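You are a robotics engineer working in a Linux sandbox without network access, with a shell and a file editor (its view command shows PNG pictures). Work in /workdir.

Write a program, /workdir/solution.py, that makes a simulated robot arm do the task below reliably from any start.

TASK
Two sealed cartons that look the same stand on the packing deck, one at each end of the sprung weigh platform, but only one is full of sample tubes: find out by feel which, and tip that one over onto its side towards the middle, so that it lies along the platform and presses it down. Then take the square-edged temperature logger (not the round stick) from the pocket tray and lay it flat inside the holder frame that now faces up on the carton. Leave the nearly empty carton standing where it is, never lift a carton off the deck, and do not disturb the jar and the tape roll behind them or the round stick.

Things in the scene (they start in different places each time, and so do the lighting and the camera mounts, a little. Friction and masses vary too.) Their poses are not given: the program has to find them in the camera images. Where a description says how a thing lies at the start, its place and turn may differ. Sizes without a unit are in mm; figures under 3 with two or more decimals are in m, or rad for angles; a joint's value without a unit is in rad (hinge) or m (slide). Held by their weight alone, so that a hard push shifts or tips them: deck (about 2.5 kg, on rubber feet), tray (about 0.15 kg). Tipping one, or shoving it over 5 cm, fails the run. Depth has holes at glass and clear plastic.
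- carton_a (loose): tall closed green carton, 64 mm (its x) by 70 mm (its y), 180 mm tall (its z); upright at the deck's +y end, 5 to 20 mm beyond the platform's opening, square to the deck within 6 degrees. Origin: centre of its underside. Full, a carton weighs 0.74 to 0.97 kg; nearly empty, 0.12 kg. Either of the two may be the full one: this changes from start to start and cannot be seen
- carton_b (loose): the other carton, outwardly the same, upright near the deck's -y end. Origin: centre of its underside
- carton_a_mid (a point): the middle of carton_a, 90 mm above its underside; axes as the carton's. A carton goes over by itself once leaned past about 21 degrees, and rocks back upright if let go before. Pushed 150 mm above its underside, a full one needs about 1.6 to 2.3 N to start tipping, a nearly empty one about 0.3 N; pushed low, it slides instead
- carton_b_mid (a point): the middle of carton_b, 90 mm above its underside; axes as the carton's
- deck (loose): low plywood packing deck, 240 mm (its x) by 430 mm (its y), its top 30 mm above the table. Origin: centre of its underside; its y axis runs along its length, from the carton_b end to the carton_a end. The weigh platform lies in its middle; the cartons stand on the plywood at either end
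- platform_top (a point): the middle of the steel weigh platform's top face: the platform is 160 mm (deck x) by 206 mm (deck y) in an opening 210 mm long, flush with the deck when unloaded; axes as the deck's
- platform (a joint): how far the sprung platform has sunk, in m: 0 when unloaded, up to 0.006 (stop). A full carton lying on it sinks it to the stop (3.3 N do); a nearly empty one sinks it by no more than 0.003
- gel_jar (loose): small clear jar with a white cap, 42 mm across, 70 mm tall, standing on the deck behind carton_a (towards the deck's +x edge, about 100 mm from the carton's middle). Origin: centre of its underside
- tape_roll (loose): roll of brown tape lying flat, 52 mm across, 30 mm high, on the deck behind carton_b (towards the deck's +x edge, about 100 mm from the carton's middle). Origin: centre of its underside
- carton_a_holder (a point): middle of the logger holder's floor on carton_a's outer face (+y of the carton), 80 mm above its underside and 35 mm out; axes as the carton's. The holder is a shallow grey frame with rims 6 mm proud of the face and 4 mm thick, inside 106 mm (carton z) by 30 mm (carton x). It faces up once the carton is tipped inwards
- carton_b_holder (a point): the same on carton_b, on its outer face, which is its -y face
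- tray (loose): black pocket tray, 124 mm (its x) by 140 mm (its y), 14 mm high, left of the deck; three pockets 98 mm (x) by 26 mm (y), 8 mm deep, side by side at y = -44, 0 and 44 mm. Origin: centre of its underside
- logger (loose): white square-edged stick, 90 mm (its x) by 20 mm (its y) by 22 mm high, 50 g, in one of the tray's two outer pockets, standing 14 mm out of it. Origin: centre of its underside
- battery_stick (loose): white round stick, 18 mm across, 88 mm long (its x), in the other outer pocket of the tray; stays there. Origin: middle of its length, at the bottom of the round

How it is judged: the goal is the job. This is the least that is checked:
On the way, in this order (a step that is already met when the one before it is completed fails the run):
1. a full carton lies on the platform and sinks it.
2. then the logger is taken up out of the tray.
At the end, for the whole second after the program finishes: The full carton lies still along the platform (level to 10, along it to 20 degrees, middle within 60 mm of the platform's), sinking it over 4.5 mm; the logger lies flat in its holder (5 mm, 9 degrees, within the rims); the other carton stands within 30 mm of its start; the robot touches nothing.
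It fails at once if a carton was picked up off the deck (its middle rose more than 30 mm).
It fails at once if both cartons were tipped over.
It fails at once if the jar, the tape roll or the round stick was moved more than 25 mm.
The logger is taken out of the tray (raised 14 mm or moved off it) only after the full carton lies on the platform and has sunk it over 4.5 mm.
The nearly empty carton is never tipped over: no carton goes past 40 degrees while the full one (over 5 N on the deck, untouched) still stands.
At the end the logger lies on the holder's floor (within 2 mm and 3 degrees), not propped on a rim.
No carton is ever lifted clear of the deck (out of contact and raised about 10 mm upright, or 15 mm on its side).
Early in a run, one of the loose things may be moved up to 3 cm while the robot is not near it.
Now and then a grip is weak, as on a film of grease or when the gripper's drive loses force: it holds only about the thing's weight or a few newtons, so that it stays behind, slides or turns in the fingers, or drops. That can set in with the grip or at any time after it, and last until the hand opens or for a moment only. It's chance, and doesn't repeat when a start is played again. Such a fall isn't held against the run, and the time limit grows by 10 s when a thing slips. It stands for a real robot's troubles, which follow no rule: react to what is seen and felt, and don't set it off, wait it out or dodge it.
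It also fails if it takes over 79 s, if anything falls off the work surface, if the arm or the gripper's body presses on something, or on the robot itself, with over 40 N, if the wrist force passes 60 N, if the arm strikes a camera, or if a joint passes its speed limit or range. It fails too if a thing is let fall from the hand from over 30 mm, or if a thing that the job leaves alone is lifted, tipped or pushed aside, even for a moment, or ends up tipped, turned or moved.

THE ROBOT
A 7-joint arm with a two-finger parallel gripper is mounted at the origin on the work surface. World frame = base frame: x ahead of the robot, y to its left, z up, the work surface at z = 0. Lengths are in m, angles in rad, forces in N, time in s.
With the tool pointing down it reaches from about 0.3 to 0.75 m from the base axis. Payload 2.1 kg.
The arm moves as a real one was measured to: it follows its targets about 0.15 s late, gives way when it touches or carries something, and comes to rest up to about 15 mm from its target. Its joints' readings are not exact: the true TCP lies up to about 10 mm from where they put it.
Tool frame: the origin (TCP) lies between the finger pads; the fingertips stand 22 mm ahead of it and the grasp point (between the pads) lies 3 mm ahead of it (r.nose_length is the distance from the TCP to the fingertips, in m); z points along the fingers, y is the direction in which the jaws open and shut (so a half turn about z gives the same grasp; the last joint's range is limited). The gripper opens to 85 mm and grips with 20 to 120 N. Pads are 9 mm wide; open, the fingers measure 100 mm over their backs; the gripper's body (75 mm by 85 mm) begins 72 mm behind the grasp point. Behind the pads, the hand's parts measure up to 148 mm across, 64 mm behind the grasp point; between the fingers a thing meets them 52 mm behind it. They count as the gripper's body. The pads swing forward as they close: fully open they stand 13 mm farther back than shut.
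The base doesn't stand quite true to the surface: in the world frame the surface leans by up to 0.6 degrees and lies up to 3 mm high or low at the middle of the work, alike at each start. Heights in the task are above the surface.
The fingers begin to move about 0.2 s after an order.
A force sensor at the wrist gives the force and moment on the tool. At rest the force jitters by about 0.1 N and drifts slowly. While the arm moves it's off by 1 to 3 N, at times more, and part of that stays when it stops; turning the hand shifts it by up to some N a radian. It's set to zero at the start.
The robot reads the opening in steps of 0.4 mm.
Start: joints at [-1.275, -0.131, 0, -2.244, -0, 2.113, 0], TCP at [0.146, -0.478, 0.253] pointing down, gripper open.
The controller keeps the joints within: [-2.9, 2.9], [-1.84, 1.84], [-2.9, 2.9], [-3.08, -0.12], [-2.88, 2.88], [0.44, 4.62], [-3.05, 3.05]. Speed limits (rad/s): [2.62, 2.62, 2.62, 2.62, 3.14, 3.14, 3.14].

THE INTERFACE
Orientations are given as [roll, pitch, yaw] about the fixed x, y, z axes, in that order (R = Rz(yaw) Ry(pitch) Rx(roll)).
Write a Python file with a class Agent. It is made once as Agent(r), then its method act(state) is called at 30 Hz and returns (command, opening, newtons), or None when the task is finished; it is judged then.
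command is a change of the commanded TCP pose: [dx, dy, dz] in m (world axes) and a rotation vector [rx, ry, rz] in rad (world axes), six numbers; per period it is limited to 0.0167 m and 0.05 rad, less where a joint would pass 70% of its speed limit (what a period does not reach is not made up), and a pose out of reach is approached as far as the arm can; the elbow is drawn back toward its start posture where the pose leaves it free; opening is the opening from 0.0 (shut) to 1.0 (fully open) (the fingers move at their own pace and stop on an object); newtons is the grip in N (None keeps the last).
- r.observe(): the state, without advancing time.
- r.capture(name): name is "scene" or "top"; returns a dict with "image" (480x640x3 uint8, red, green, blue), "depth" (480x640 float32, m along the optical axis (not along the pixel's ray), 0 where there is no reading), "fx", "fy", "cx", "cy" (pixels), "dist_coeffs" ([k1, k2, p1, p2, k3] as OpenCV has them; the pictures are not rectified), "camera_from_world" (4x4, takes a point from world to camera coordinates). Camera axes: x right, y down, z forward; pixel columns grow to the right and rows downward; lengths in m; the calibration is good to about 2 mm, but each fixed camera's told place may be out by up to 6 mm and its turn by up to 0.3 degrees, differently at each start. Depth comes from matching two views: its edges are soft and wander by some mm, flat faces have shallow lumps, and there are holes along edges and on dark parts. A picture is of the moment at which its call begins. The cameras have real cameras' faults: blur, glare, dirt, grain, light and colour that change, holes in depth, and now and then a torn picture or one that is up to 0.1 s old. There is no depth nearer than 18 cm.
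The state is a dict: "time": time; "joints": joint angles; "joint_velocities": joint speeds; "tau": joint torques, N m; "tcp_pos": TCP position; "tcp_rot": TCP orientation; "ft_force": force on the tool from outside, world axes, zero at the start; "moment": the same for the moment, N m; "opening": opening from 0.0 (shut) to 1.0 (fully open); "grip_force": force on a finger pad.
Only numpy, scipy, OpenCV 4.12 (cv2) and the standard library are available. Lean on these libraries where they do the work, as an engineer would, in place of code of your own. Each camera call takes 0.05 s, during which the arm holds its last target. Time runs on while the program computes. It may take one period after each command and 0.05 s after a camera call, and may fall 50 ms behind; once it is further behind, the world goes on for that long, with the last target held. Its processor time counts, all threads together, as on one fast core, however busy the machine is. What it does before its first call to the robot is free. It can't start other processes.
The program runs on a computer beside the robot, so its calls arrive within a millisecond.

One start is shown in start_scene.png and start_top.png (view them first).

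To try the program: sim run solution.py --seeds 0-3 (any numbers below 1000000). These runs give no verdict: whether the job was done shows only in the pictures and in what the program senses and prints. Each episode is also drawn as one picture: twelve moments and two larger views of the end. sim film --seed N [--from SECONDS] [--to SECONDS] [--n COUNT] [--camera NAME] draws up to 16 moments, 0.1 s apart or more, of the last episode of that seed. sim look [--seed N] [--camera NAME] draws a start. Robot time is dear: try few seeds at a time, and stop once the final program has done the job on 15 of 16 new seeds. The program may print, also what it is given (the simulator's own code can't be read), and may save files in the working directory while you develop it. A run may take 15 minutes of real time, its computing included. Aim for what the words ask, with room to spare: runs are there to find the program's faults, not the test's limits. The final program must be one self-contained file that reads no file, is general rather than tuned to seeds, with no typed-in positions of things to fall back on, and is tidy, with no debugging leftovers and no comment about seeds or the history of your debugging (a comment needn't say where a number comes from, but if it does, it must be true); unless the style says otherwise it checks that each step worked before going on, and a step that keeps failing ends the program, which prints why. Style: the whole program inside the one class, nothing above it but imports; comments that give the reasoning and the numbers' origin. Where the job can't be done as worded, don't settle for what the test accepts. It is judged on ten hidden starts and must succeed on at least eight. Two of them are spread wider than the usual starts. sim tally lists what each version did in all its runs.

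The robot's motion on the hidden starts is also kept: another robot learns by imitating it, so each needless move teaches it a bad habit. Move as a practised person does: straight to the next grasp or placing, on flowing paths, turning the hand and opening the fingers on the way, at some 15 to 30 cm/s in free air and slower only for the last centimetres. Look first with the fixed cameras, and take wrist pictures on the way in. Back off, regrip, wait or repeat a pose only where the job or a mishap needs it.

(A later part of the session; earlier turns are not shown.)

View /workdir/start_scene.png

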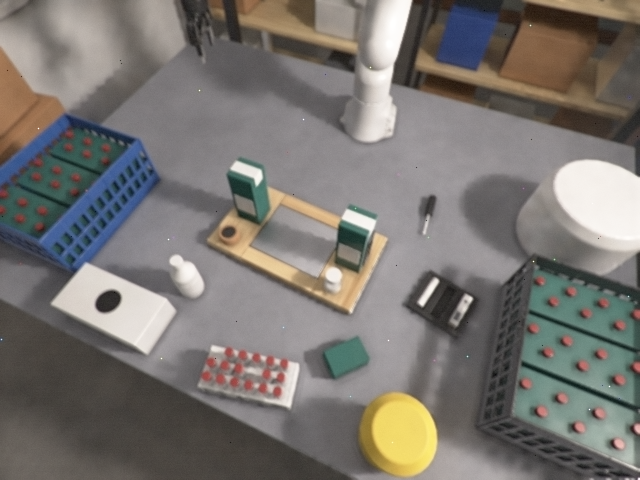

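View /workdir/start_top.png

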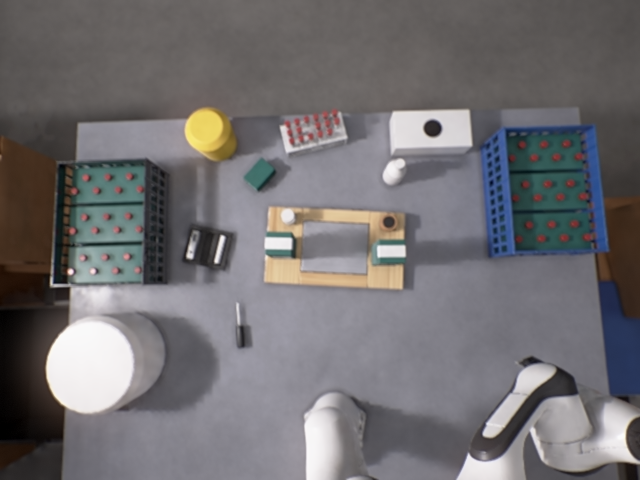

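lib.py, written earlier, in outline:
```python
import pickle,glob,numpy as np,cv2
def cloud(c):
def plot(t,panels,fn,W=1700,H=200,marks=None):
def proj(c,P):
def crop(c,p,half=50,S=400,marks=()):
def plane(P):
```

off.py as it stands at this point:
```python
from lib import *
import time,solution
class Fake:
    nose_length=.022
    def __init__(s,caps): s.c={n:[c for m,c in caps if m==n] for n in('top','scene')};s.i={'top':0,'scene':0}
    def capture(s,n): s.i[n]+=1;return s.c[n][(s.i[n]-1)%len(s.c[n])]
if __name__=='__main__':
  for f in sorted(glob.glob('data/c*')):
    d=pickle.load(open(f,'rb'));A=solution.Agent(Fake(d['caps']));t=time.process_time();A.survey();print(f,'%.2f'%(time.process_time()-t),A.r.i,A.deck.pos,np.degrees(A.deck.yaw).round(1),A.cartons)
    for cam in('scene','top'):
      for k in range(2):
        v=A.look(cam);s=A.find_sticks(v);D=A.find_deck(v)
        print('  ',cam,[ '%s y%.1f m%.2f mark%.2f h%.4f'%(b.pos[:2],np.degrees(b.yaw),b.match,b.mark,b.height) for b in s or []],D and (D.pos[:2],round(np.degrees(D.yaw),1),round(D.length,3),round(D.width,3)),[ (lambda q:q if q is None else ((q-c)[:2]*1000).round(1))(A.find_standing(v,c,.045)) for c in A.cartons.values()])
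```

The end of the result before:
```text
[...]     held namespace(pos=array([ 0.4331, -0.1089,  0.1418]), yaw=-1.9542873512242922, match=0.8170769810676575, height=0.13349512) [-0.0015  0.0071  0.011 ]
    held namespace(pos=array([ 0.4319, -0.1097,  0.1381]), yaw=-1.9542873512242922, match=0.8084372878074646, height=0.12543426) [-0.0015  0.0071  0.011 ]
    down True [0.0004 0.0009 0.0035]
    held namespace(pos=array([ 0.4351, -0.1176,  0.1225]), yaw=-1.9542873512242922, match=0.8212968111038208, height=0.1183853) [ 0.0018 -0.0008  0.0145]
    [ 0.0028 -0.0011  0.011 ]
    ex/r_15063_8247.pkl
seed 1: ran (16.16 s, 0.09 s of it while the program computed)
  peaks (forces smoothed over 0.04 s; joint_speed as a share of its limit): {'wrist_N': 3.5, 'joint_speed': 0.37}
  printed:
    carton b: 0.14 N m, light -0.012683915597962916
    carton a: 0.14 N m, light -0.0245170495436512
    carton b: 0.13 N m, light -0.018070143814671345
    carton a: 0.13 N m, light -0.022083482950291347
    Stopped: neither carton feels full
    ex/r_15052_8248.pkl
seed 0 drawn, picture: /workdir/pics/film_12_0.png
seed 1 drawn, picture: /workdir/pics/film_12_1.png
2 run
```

```bash
cd /workdir; cat > pl.py <<'E'
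from lib import *
import sys
D=pickle.load(open(sys.argv[1],'rb'));L=D['log']
if len(sys.argv)>2: L=[l for l in L if float(sys.argv[2])<=l['time']<=float(sys.argv[3])]
g=lambda k:np.array([l[k] for l in L]);t=g('time')
mk=[(t[i],L[i]['tag']) for i in range(1,len(L)) if L[i]['tag']!=L[i-1]['tag']]
v=np.gradient(g('tip'),t,axis=0)
plot(t,[('F',g('ft_force')),('M',g('moment')),('err',g('error')[:,:3]),('rot err',g('error')[:,3:]),('bias',g('bias')[:,:3]),('vel',np.c_[v,np.linalg.norm(v,axis=1)]),('z',(g('tip')+g('offset'))[:,2]),('open',np.c_[g('opening')*85,g('grip_force')])],'P.png',marks=mk,H=190)
E
python3 pl.py ex/r_15052_8248.pkl; cp P.png P1.png;python3 pl.py ex/r_15063_8247.pkl
```

View /workdir/P.png

View /workdir/P1.png

View /workdir/pics/film_12_0.png

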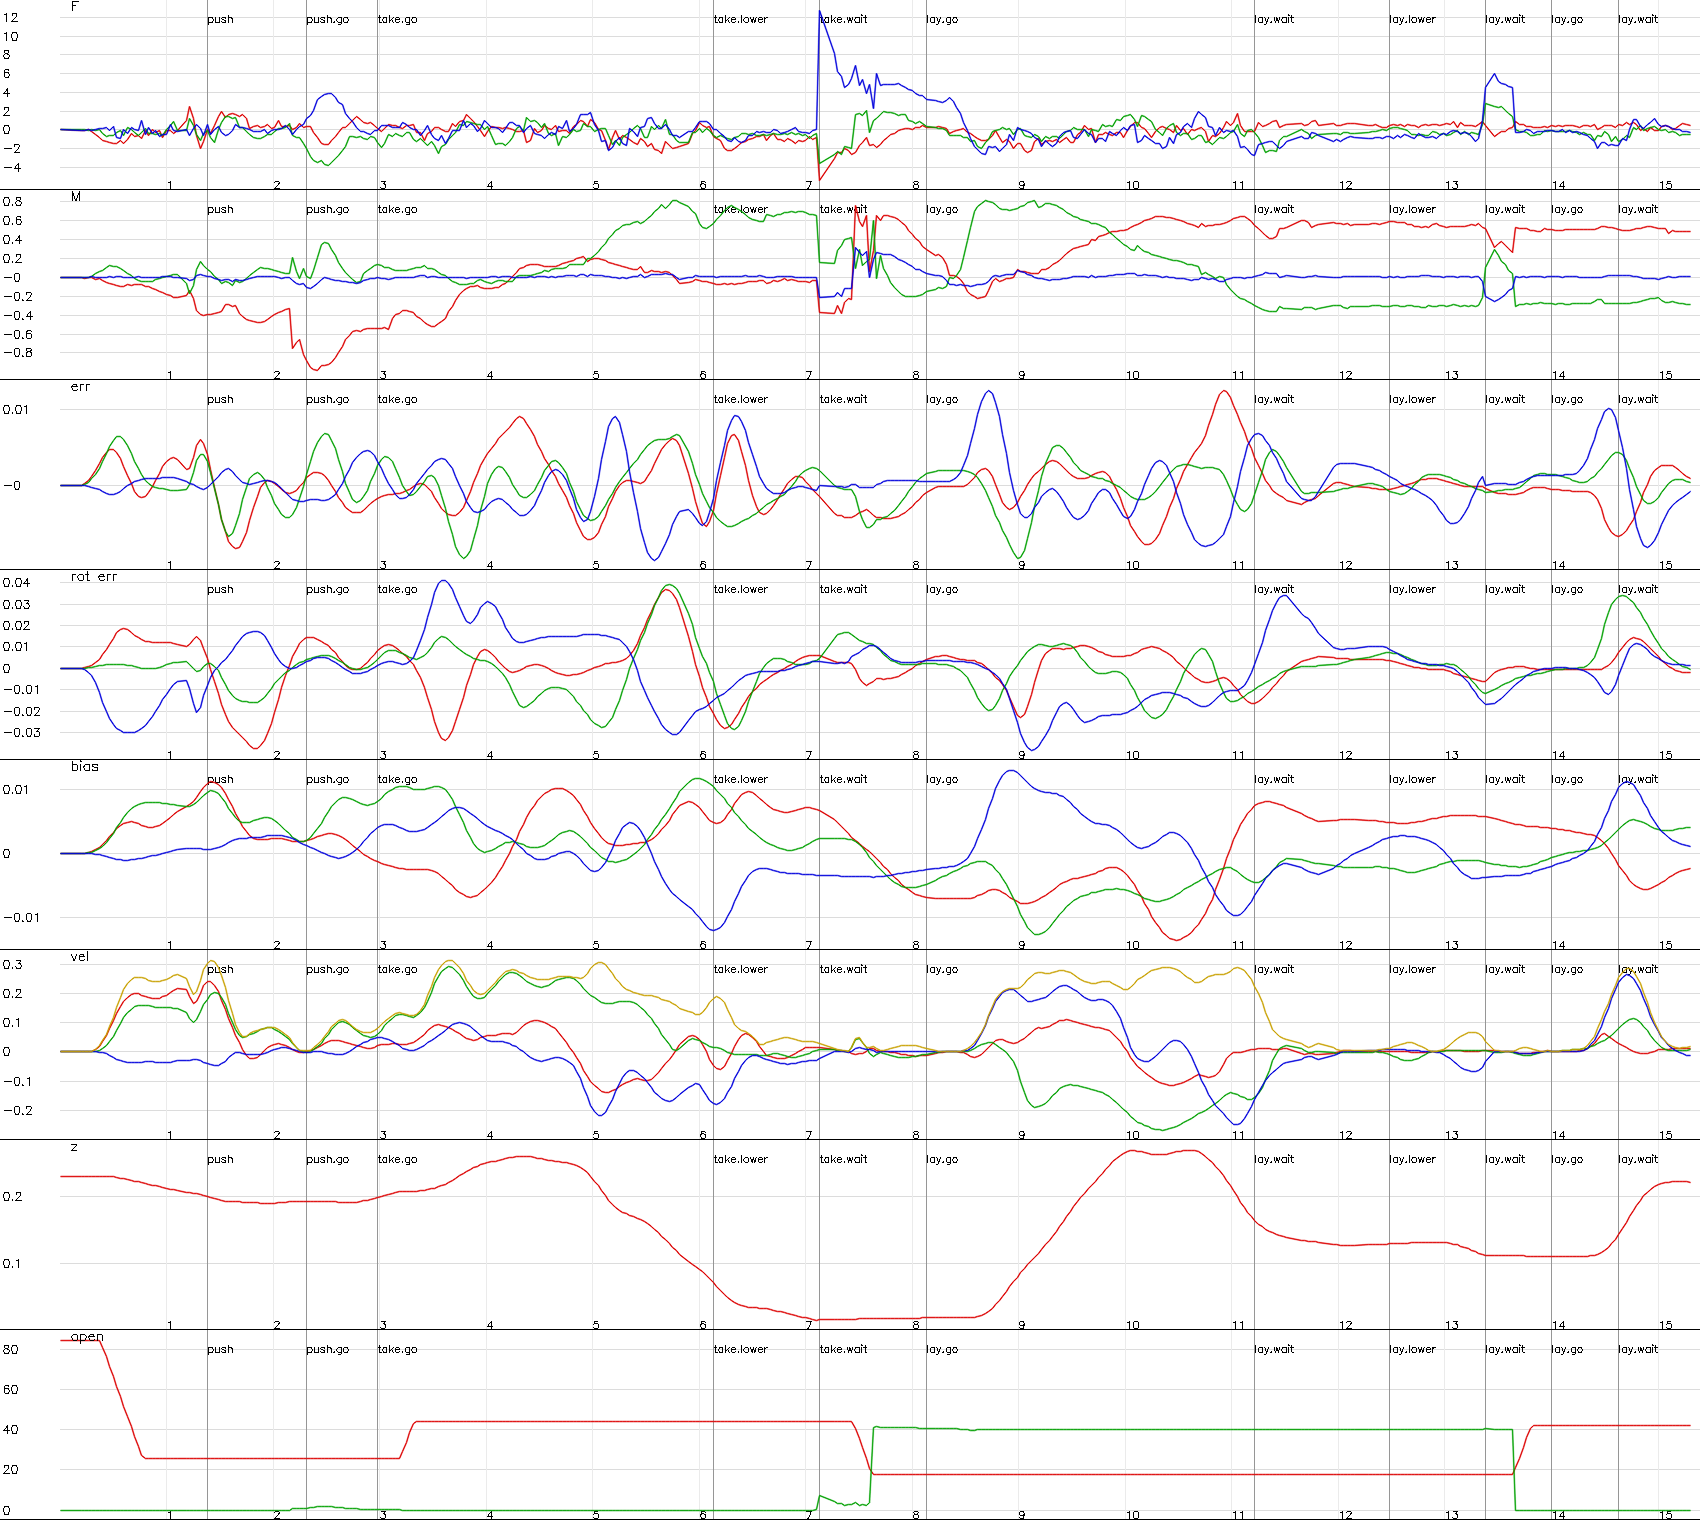

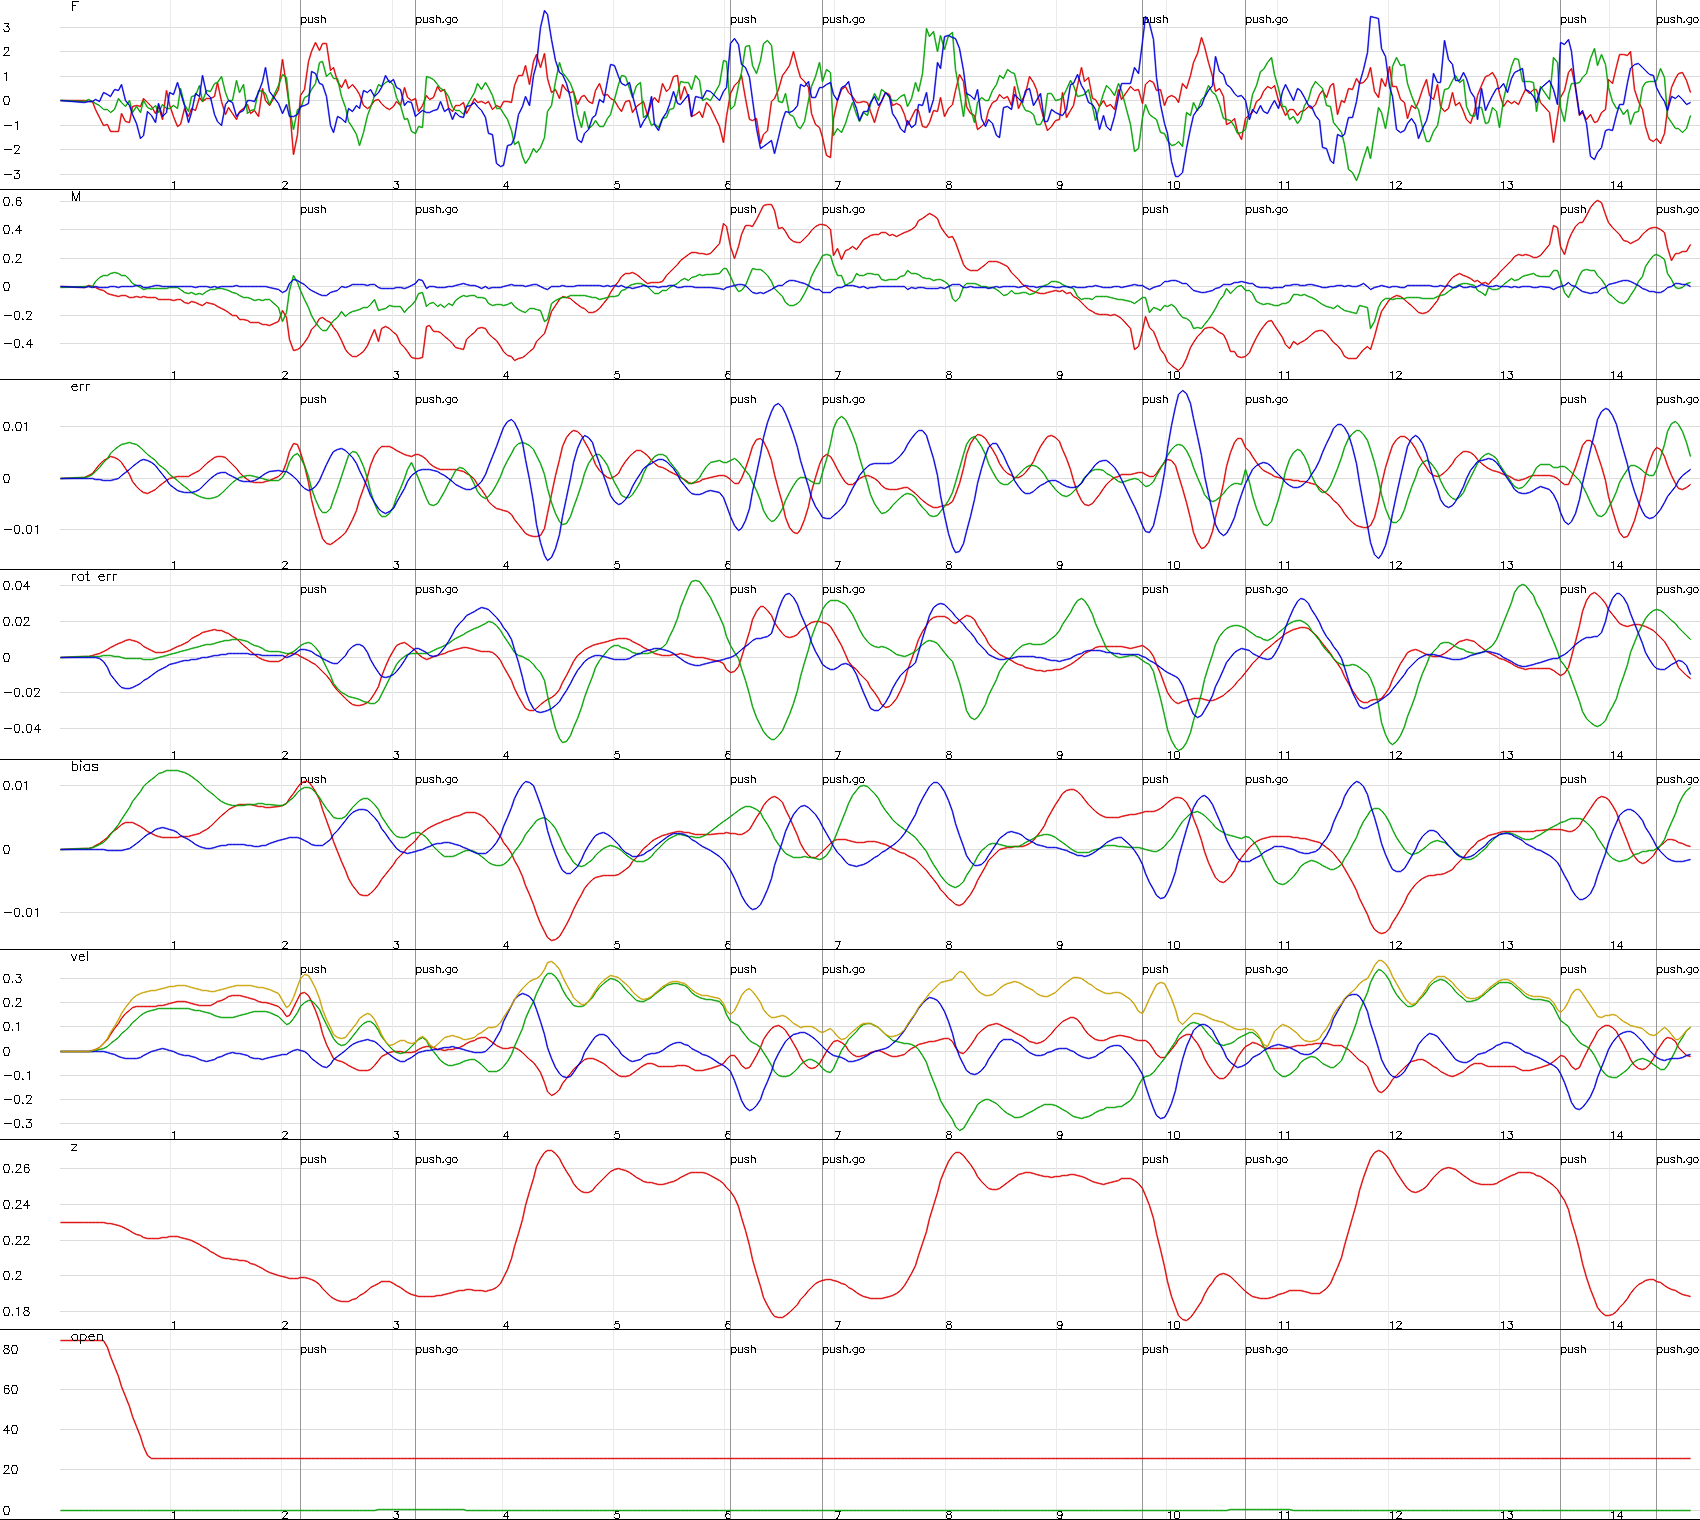

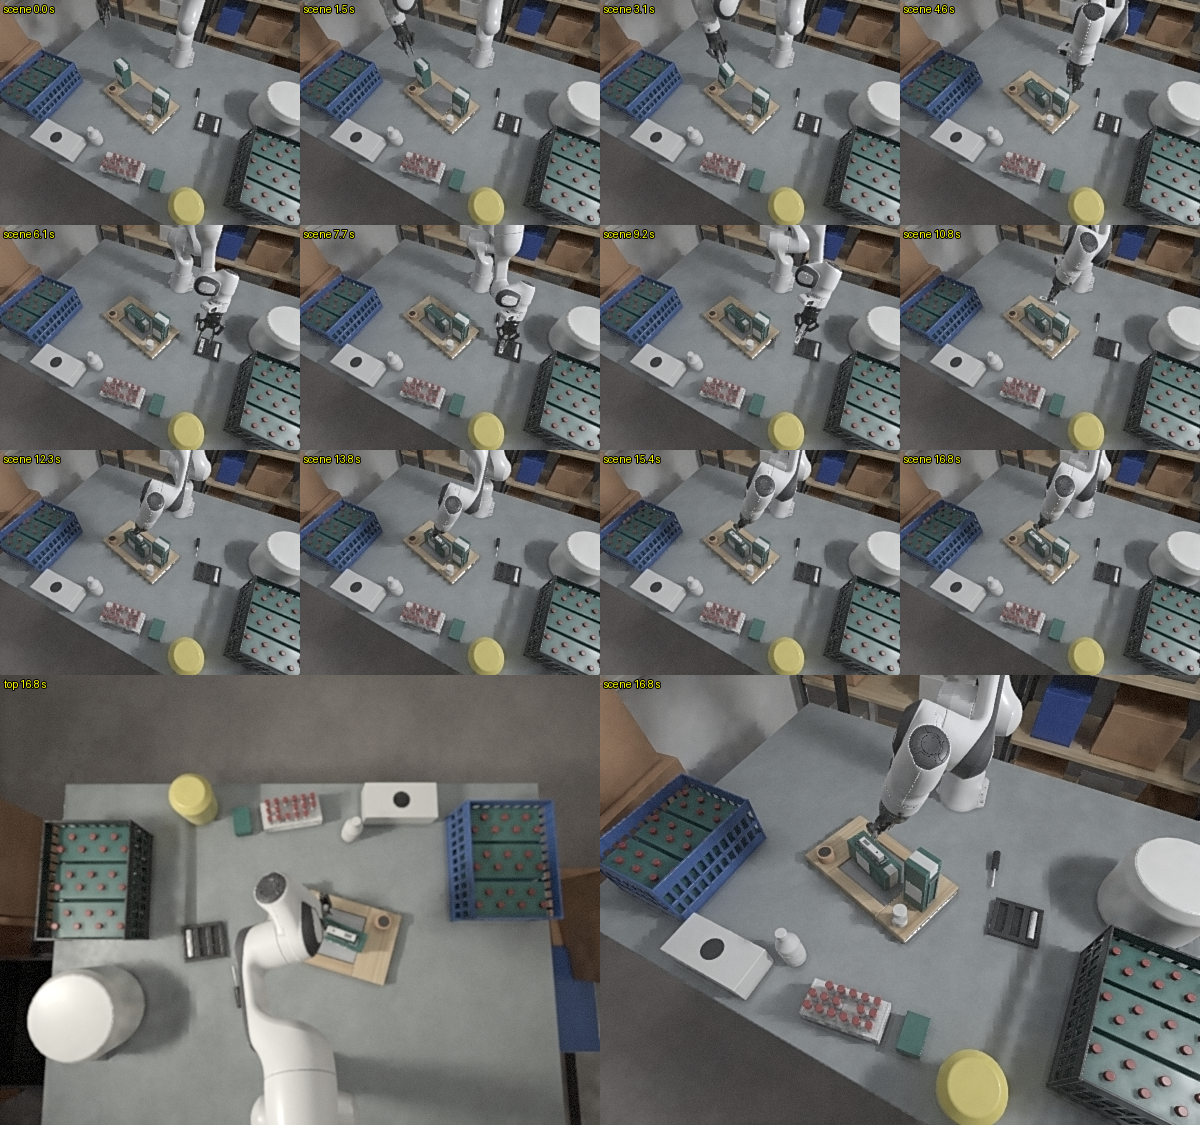

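```bash
cd /workdir; cat > id.py <<'E'
from lib import *
from scipy import signal
from scipy.optimize import least_squares
for f,a,b in(('ex/r_15063_8247.pkl',2,3.2),('ex/r_15052_8248.pkl',2.7,3.8),('ex/r_15063_8247.pkl',7,7.7),('ex/r_15063_8247.pkl',13.2,13.8)):
    L=pickle.load(open(f,'rb'))['log'];print(np.array([l['grip_force'] for l in L if a<l['time']<b]).round(2))
for f in sorted(glob.glob('ex/e1*')):
    L,C=pickle.load(open(f,'rb'));g=lambda k:np.array([l[k] for l in L]);t=g('time')
    print(g('grip_force')[(t>4.3)&(t<5.2)].round(2),g('grip_force')[(t>19.5)&(t<20.4)].round(2))
    T=np.arange(t[0],t[-1],1/120);cm=g('cmd')[np.searchsorted(t,T+1e-6,'right')-1];p=g('tcp_pos')
    for ax in range(3):
        def res(x):
            d,w,z,db=x;u=np.interp(T-d,T,cm[:,ax]);
            o=u.copy()
            for i in range(1,len(u)): o[i]=min(max(o[i-1],u[i]-db),u[i]+db)
            b,a=signal.bilinear([w*w],[1,2*z*w,w*w],120);y=signal.lfilter(b,a,o-u[0])+u[0];r=np.interp(t,T,y)-p[:,ax];return r-r.mean()
        s=least_squares(res,[.05,12,.7,.002],x_scale=[.01,1,.1,.001],bounds=([0,1,0,0],[.3,100,5,.02]));print(ax,s.x,s.fun.std())
E
python3 id.py
```

```text
[0.   0.   0.   0.   0.   0.81 0.66 0.5  0.78 0.95 1.11 1.29 1.53 1.55 1.59 1.61 1.56 1.37 1.27 1.13 0.97 0.83 0.7  0.58 0.28 0.22 0.2  0.19 0.18
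 0.18 0.13 0.16 0.17 0.04 0.02 0.01]
[0.   0.   0.   0.   0.   0.14 0.15 0.13 0.14 0.19 0.16 0.22 0.18 0.2  0.24 0.2  0.21 0.17 0.07 0.07 0.09 0.06 0.06 0.08 0.07 0.09 0.09 0.09 0.1
 0.   0.   0.   0.  ]
[ 0.    0.    0.01  7.16  4.48  3.28  3.14  2.37  2.56  2.94  3.79  2.22  2.88  2.04  3.87 40.99 41.52]
[40.01 40.01 40.01 40.01 40.18 40.49 40.39 40.38 40.36 40.34 40.34 40.33  0.    0.    0.    0.  ]
[0.   0.   0.   0.   0.   1.18 0.99 0.72 0.85 0.98 0.94 0.97 1.05 1.08 1.1  1.14 1.17 1.17 1.24 1.18 1.17 1.17 1.15 1.15 1.05 1.  ] [0.   0.   0.   0.19 0.2  0.2  0.19 0.2  0.19 0.19 0.19 0.18 0.18 0.18 0.18 0.17 0.17 0.17 0.17 0.16 0.15 0.15 0.15 0.15 0.14 0.11]
0 [ 0.     66.2084  5.      0.0007] 0.0038314925217703016
1 [0.0417 9.9405 0.601  0.0017] 0.001953969291953428
2 [ 0.1238 14.1818  0.44    0.0005] 0.0011529259896270031
[0.   0.   0.   0.   0.   0.   0.15 0.17 0.18 0.18 0.18 0.18 0.17 0.17 0.17 0.17 0.17 0.16 0.16 0.16 0.16 0.16 0.14 0.15 0.15 0.14] [0.   0.   0.   0.   0.   0.   0.   0.   0.   0.   0.   0.   1.09 0.98 0.76 0.9  1.09 1.1  1.1  1.17 1.22 1.19 1.12 1.1  1.1  1.08]
0 [ 0.0944 23.1929  0.8783  0.0006] 0.004026488578177642
1 [0.     8.3179 0.6365 0.0027] 0.0026575758393174763
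2 [ 0.1333 14.993   0.4039  0.0004] 0.0010501093974703097
```

```bash
cd /workdir; cat > cv.py <<'E'
from lib import *
import sys
from scipy.spatial.transform import Rotation as Ro
D=pickle.load(open(sys.argv[1],'rb'));ims=[]
for c in D['caps']:
    if 'survey' in c['where']: continue
    if len(sys.argv)>2 and not float(sys.argv[2])<=c['state']['time']<=float(sys.argv[3]): continue
    sh=dict(c['shot'],camera_from_world=np.linalg.inv(D['poses'][c['name']]));st=c['state']
    tip=st['tcp_pos']+Ro.from_euler('xyz',st['tcp_rot']).apply([0,0,.022])+c['offset']
    im=crop(sh,tip,55,330,[tip]);cv2.putText(im,'%.1f %s'%(st['time'],c['where'][5:]),(2,14),0,.5,(0,255,255));ims.append(im)
ims=ims[-30:]
while len(ims)%5: ims.append(ims[0]*0)
cv2.imwrite('C.png',np.vstack([np.hstack(ims[i:i+5]) for i in range(0,len(ims),5)]))
E
python3 cv.py ex/r_15063_8247.pkl; sim tally
```

View /workdir/C.png

```text
version 1, cap.py: 8 runs, on seeds 0-7; peak wrist force 0 N, highest fall 0 mm, largest shift of a thing to be left alone 0 mm
version 2, ex1.py: 2 runs, on seeds 0-1; peak wrist force 4 N, highest fall 0 mm, largest shift of a thing to be left alone 263 mm
version 3, dev.py: 2 runs, on seeds 0-1; peak wrist force 8 N, highest fall 0 mm, largest shift of a thing to be left alone 258 mm
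The program as it stands hasn't run.
```

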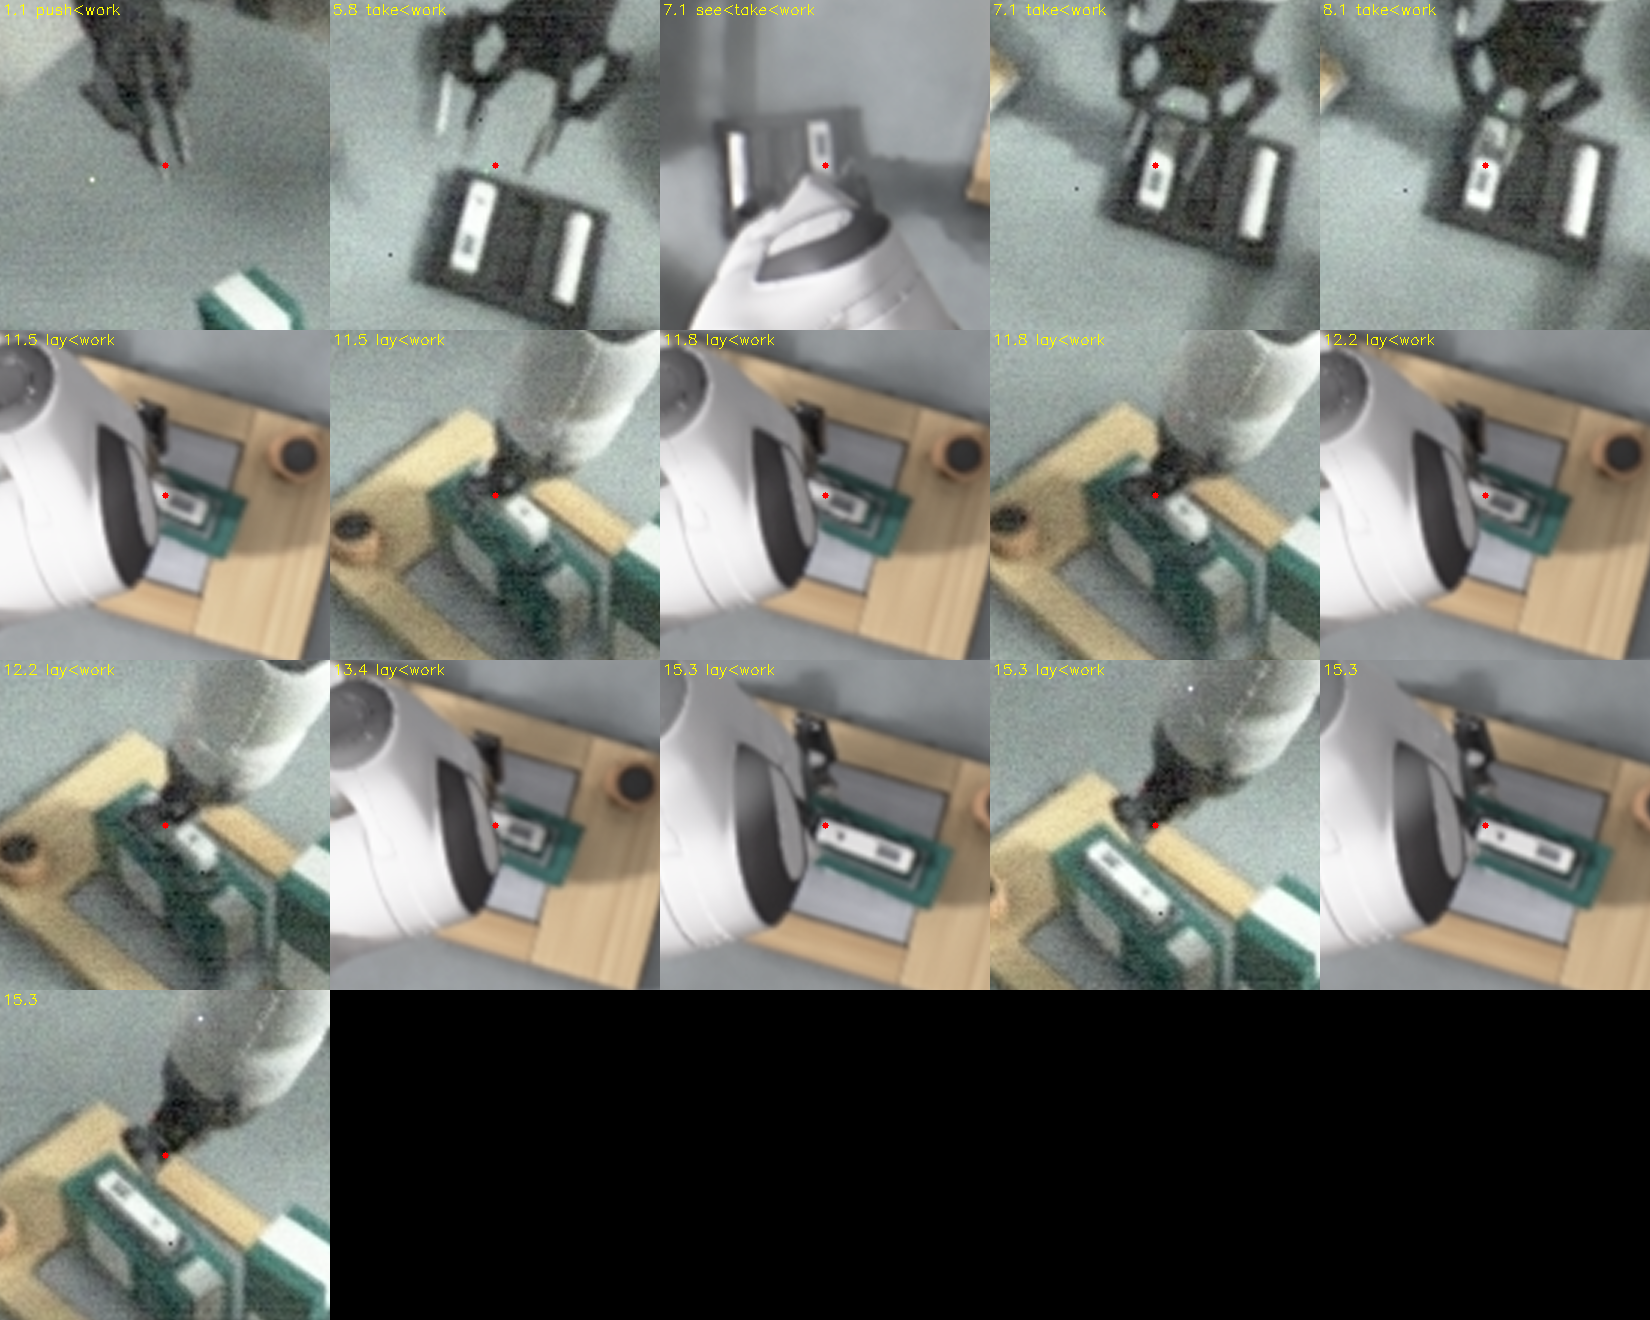

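View /workdir/pics/film_12_1.png

```bash
cd /workdir; cat > df.py <<'E'
from lib import *
import sys
rows=[]
for f in sys.argv[1:]:
    D=pickle.load(open(f,'rb'));a=[c for c in D['caps'] if c['name']=='top']
    rows.append(np.hstack([cv2.resize(c['shot']['image'][90:380,120:520,::-1],None,fx=2,fy=2) for c in (a[0],a[-1])]))
cv2.imwrite('C.png',np.vstack(rows))
E
python3 df.py ex/r_15063_8247.pkl ex/r_15052_8248.pkl
```

View /workdir/C.png

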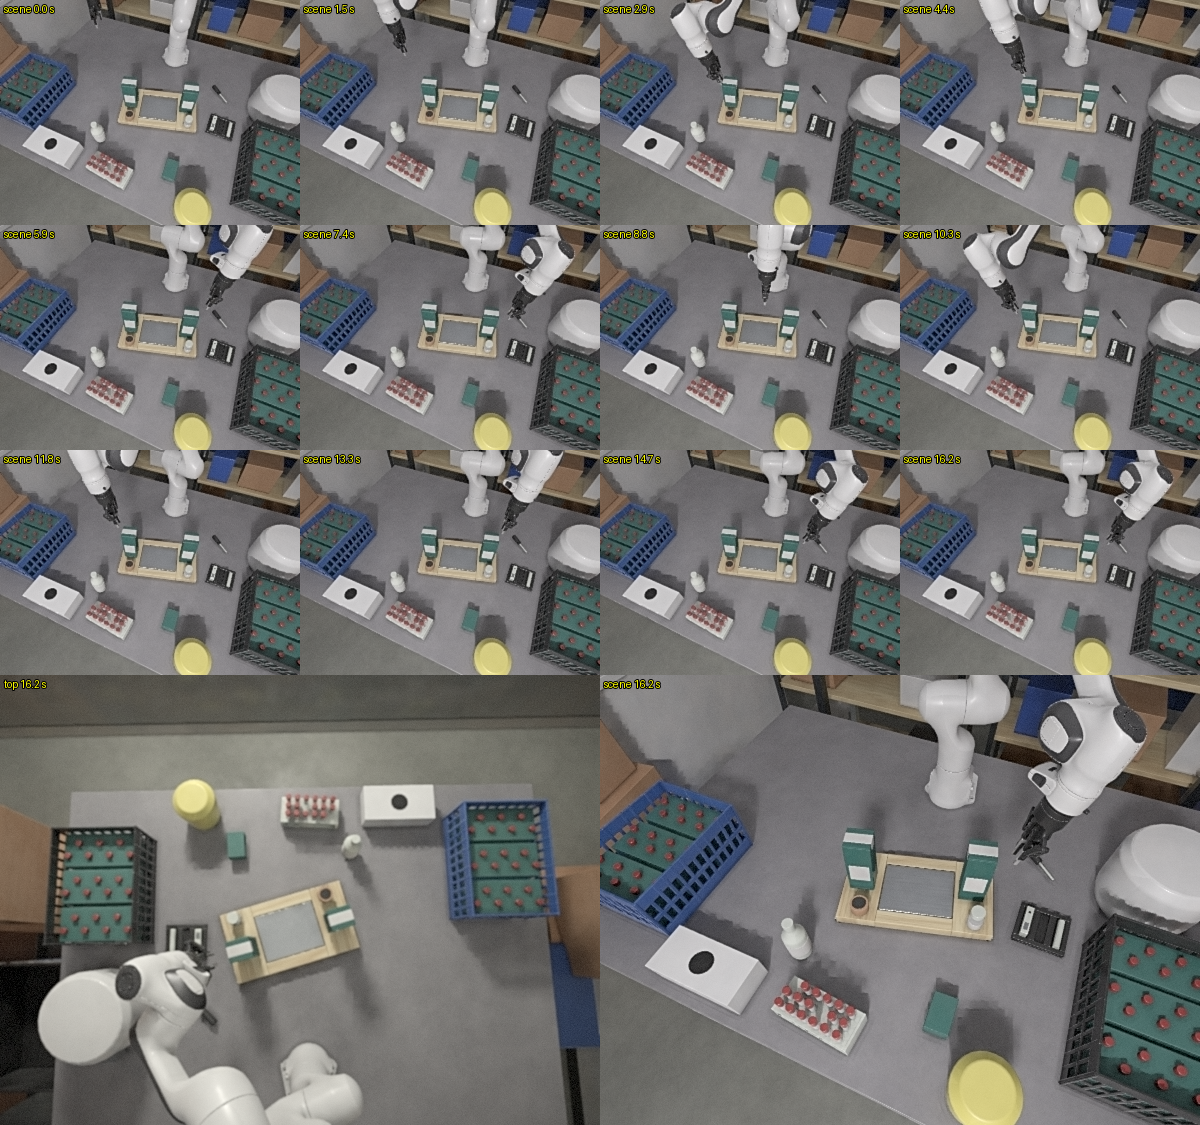

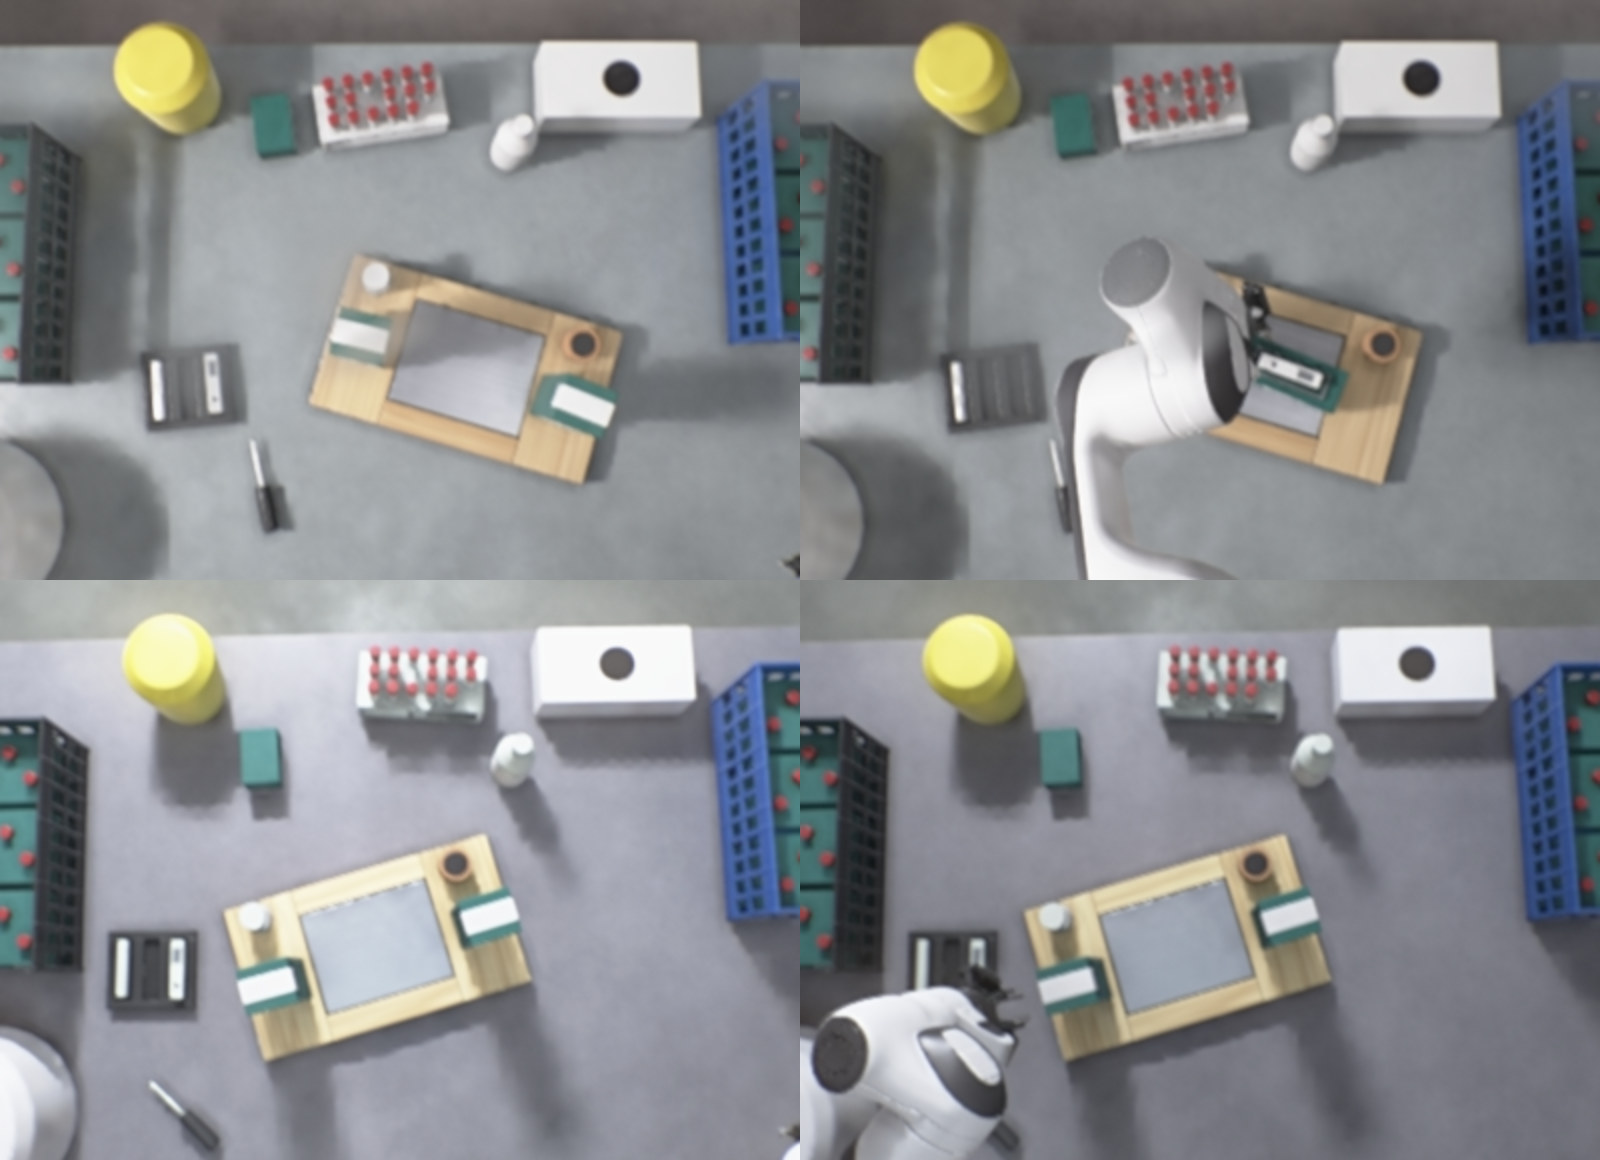

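```bash
cd /workdir; cat > cl.py <<'E'
from off import *
from scipy.spatial.transform import Rotation as Ro
for f in sorted(glob.glob('data/c*')):
    d=pickle.load(open(f,'rb'));A=solution.Agent(Fake(d['caps']));A.survey();p=A.look('top').points.reshape(-1,3)
    o=max((A.logger,A.stick),key=lambda b:b.pos[1]).pos
    m=(abs(p[:,0]-o[0])<.06)&(p[:,1]>o[1])&(p[:,1]<.7);q=p[m]
    print(o,[np.percentile(q[abs(q[:,2]-z)<.01,1],5).round(3) if (abs(q[:,2]-z)<.01).sum()>5 else None for z in(.05,.08,.12,.16,.2)],np.percentile(q[:,2],99).round(3),'bucket',np.nanpercentile(p[(abs(p[:,0]-.2)<.06)&(abs(p[:,1]-.65)<.06),2],50))
D=pickle.load(open('ex/r_15063_8247.pkl','rb'))
for c in D['caps']:
  if c['name']=='scene' and 'take' in c['where']:
    st=c['state'];sh=dict(c['shot'],camera_from_world=np.linalg.inv(D['poses']['scene']));R=Ro.from_euler('xyz',st['tcp_rot']);Q=(cloud(sh).reshape(-1,3)-st['tcp_pos']-c['offset'])@R.as_matrix()
    Q=Q[(abs(Q[:,0])<.03)&(abs(Q[:,1])<.1)&(abs(Q[:,2]+.065)<.02)];print(st['opening']*85,np.percentile(Q[:,1],[0,1,99,100]))
E
python3 cl.py
```

```text
[0.4064 0.3321 0.028 ] [np.float32(0.537), np.float32(0.535), np.float32(0.562), np.float32(0.527), None] 0.156 bucket 0.19641872
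[0.4131 0.3848 0.028 ] [np.float32(0.534), np.float32(0.53), np.float32(0.559), np.float32(0.523), None] 0.159 bucket 0.196059
[0.5221 0.3212 0.028 ] [np.float32(0.525), np.float32(0.525), np.float32(0.559), np.float32(0.521), None] 0.162 bucket 0.19685873
[0.4223 0.4634 0.028 ] [np.float32(0.537), np.float32(0.537), np.float32(0.569), np.float32(0.533), None] 0.161 bucket 0.19598599
[0.469  0.3856 0.028 ] [np.float32(0.532), np.float32(0.531), np.float32(0.565), np.float32(0.526), None] 0.162 bucket 0.19687343
[0.5109 0.3301 0.028 ] [np.float32(0.526), np.float32(0.53), np.float32(0.56), np.float32(0.525), None] 0.16 bucket 0.19652951
[0.4247 0.3753 0.028 ] [np.float32(0.528), np.float32(0.527), np.float32(0.557), np.float32(0.523), None] 0.156 bucket 0.19548136
[0.5581 0.4414 0.028 ] [np.float32(0.524), np.float32(0.526), np.float32(0.557), np.float32(0.524), None] 0.159 bucket 0.19593878
44.032786885245905 [-0.0719 -0.0679  0.0575  0.0595]
44.032786885245905 [-0.073  -0.0707  0.0612  0.0645]
17.691744730679154 [-0.0699 -0.064   0.0605  0.0617]
```

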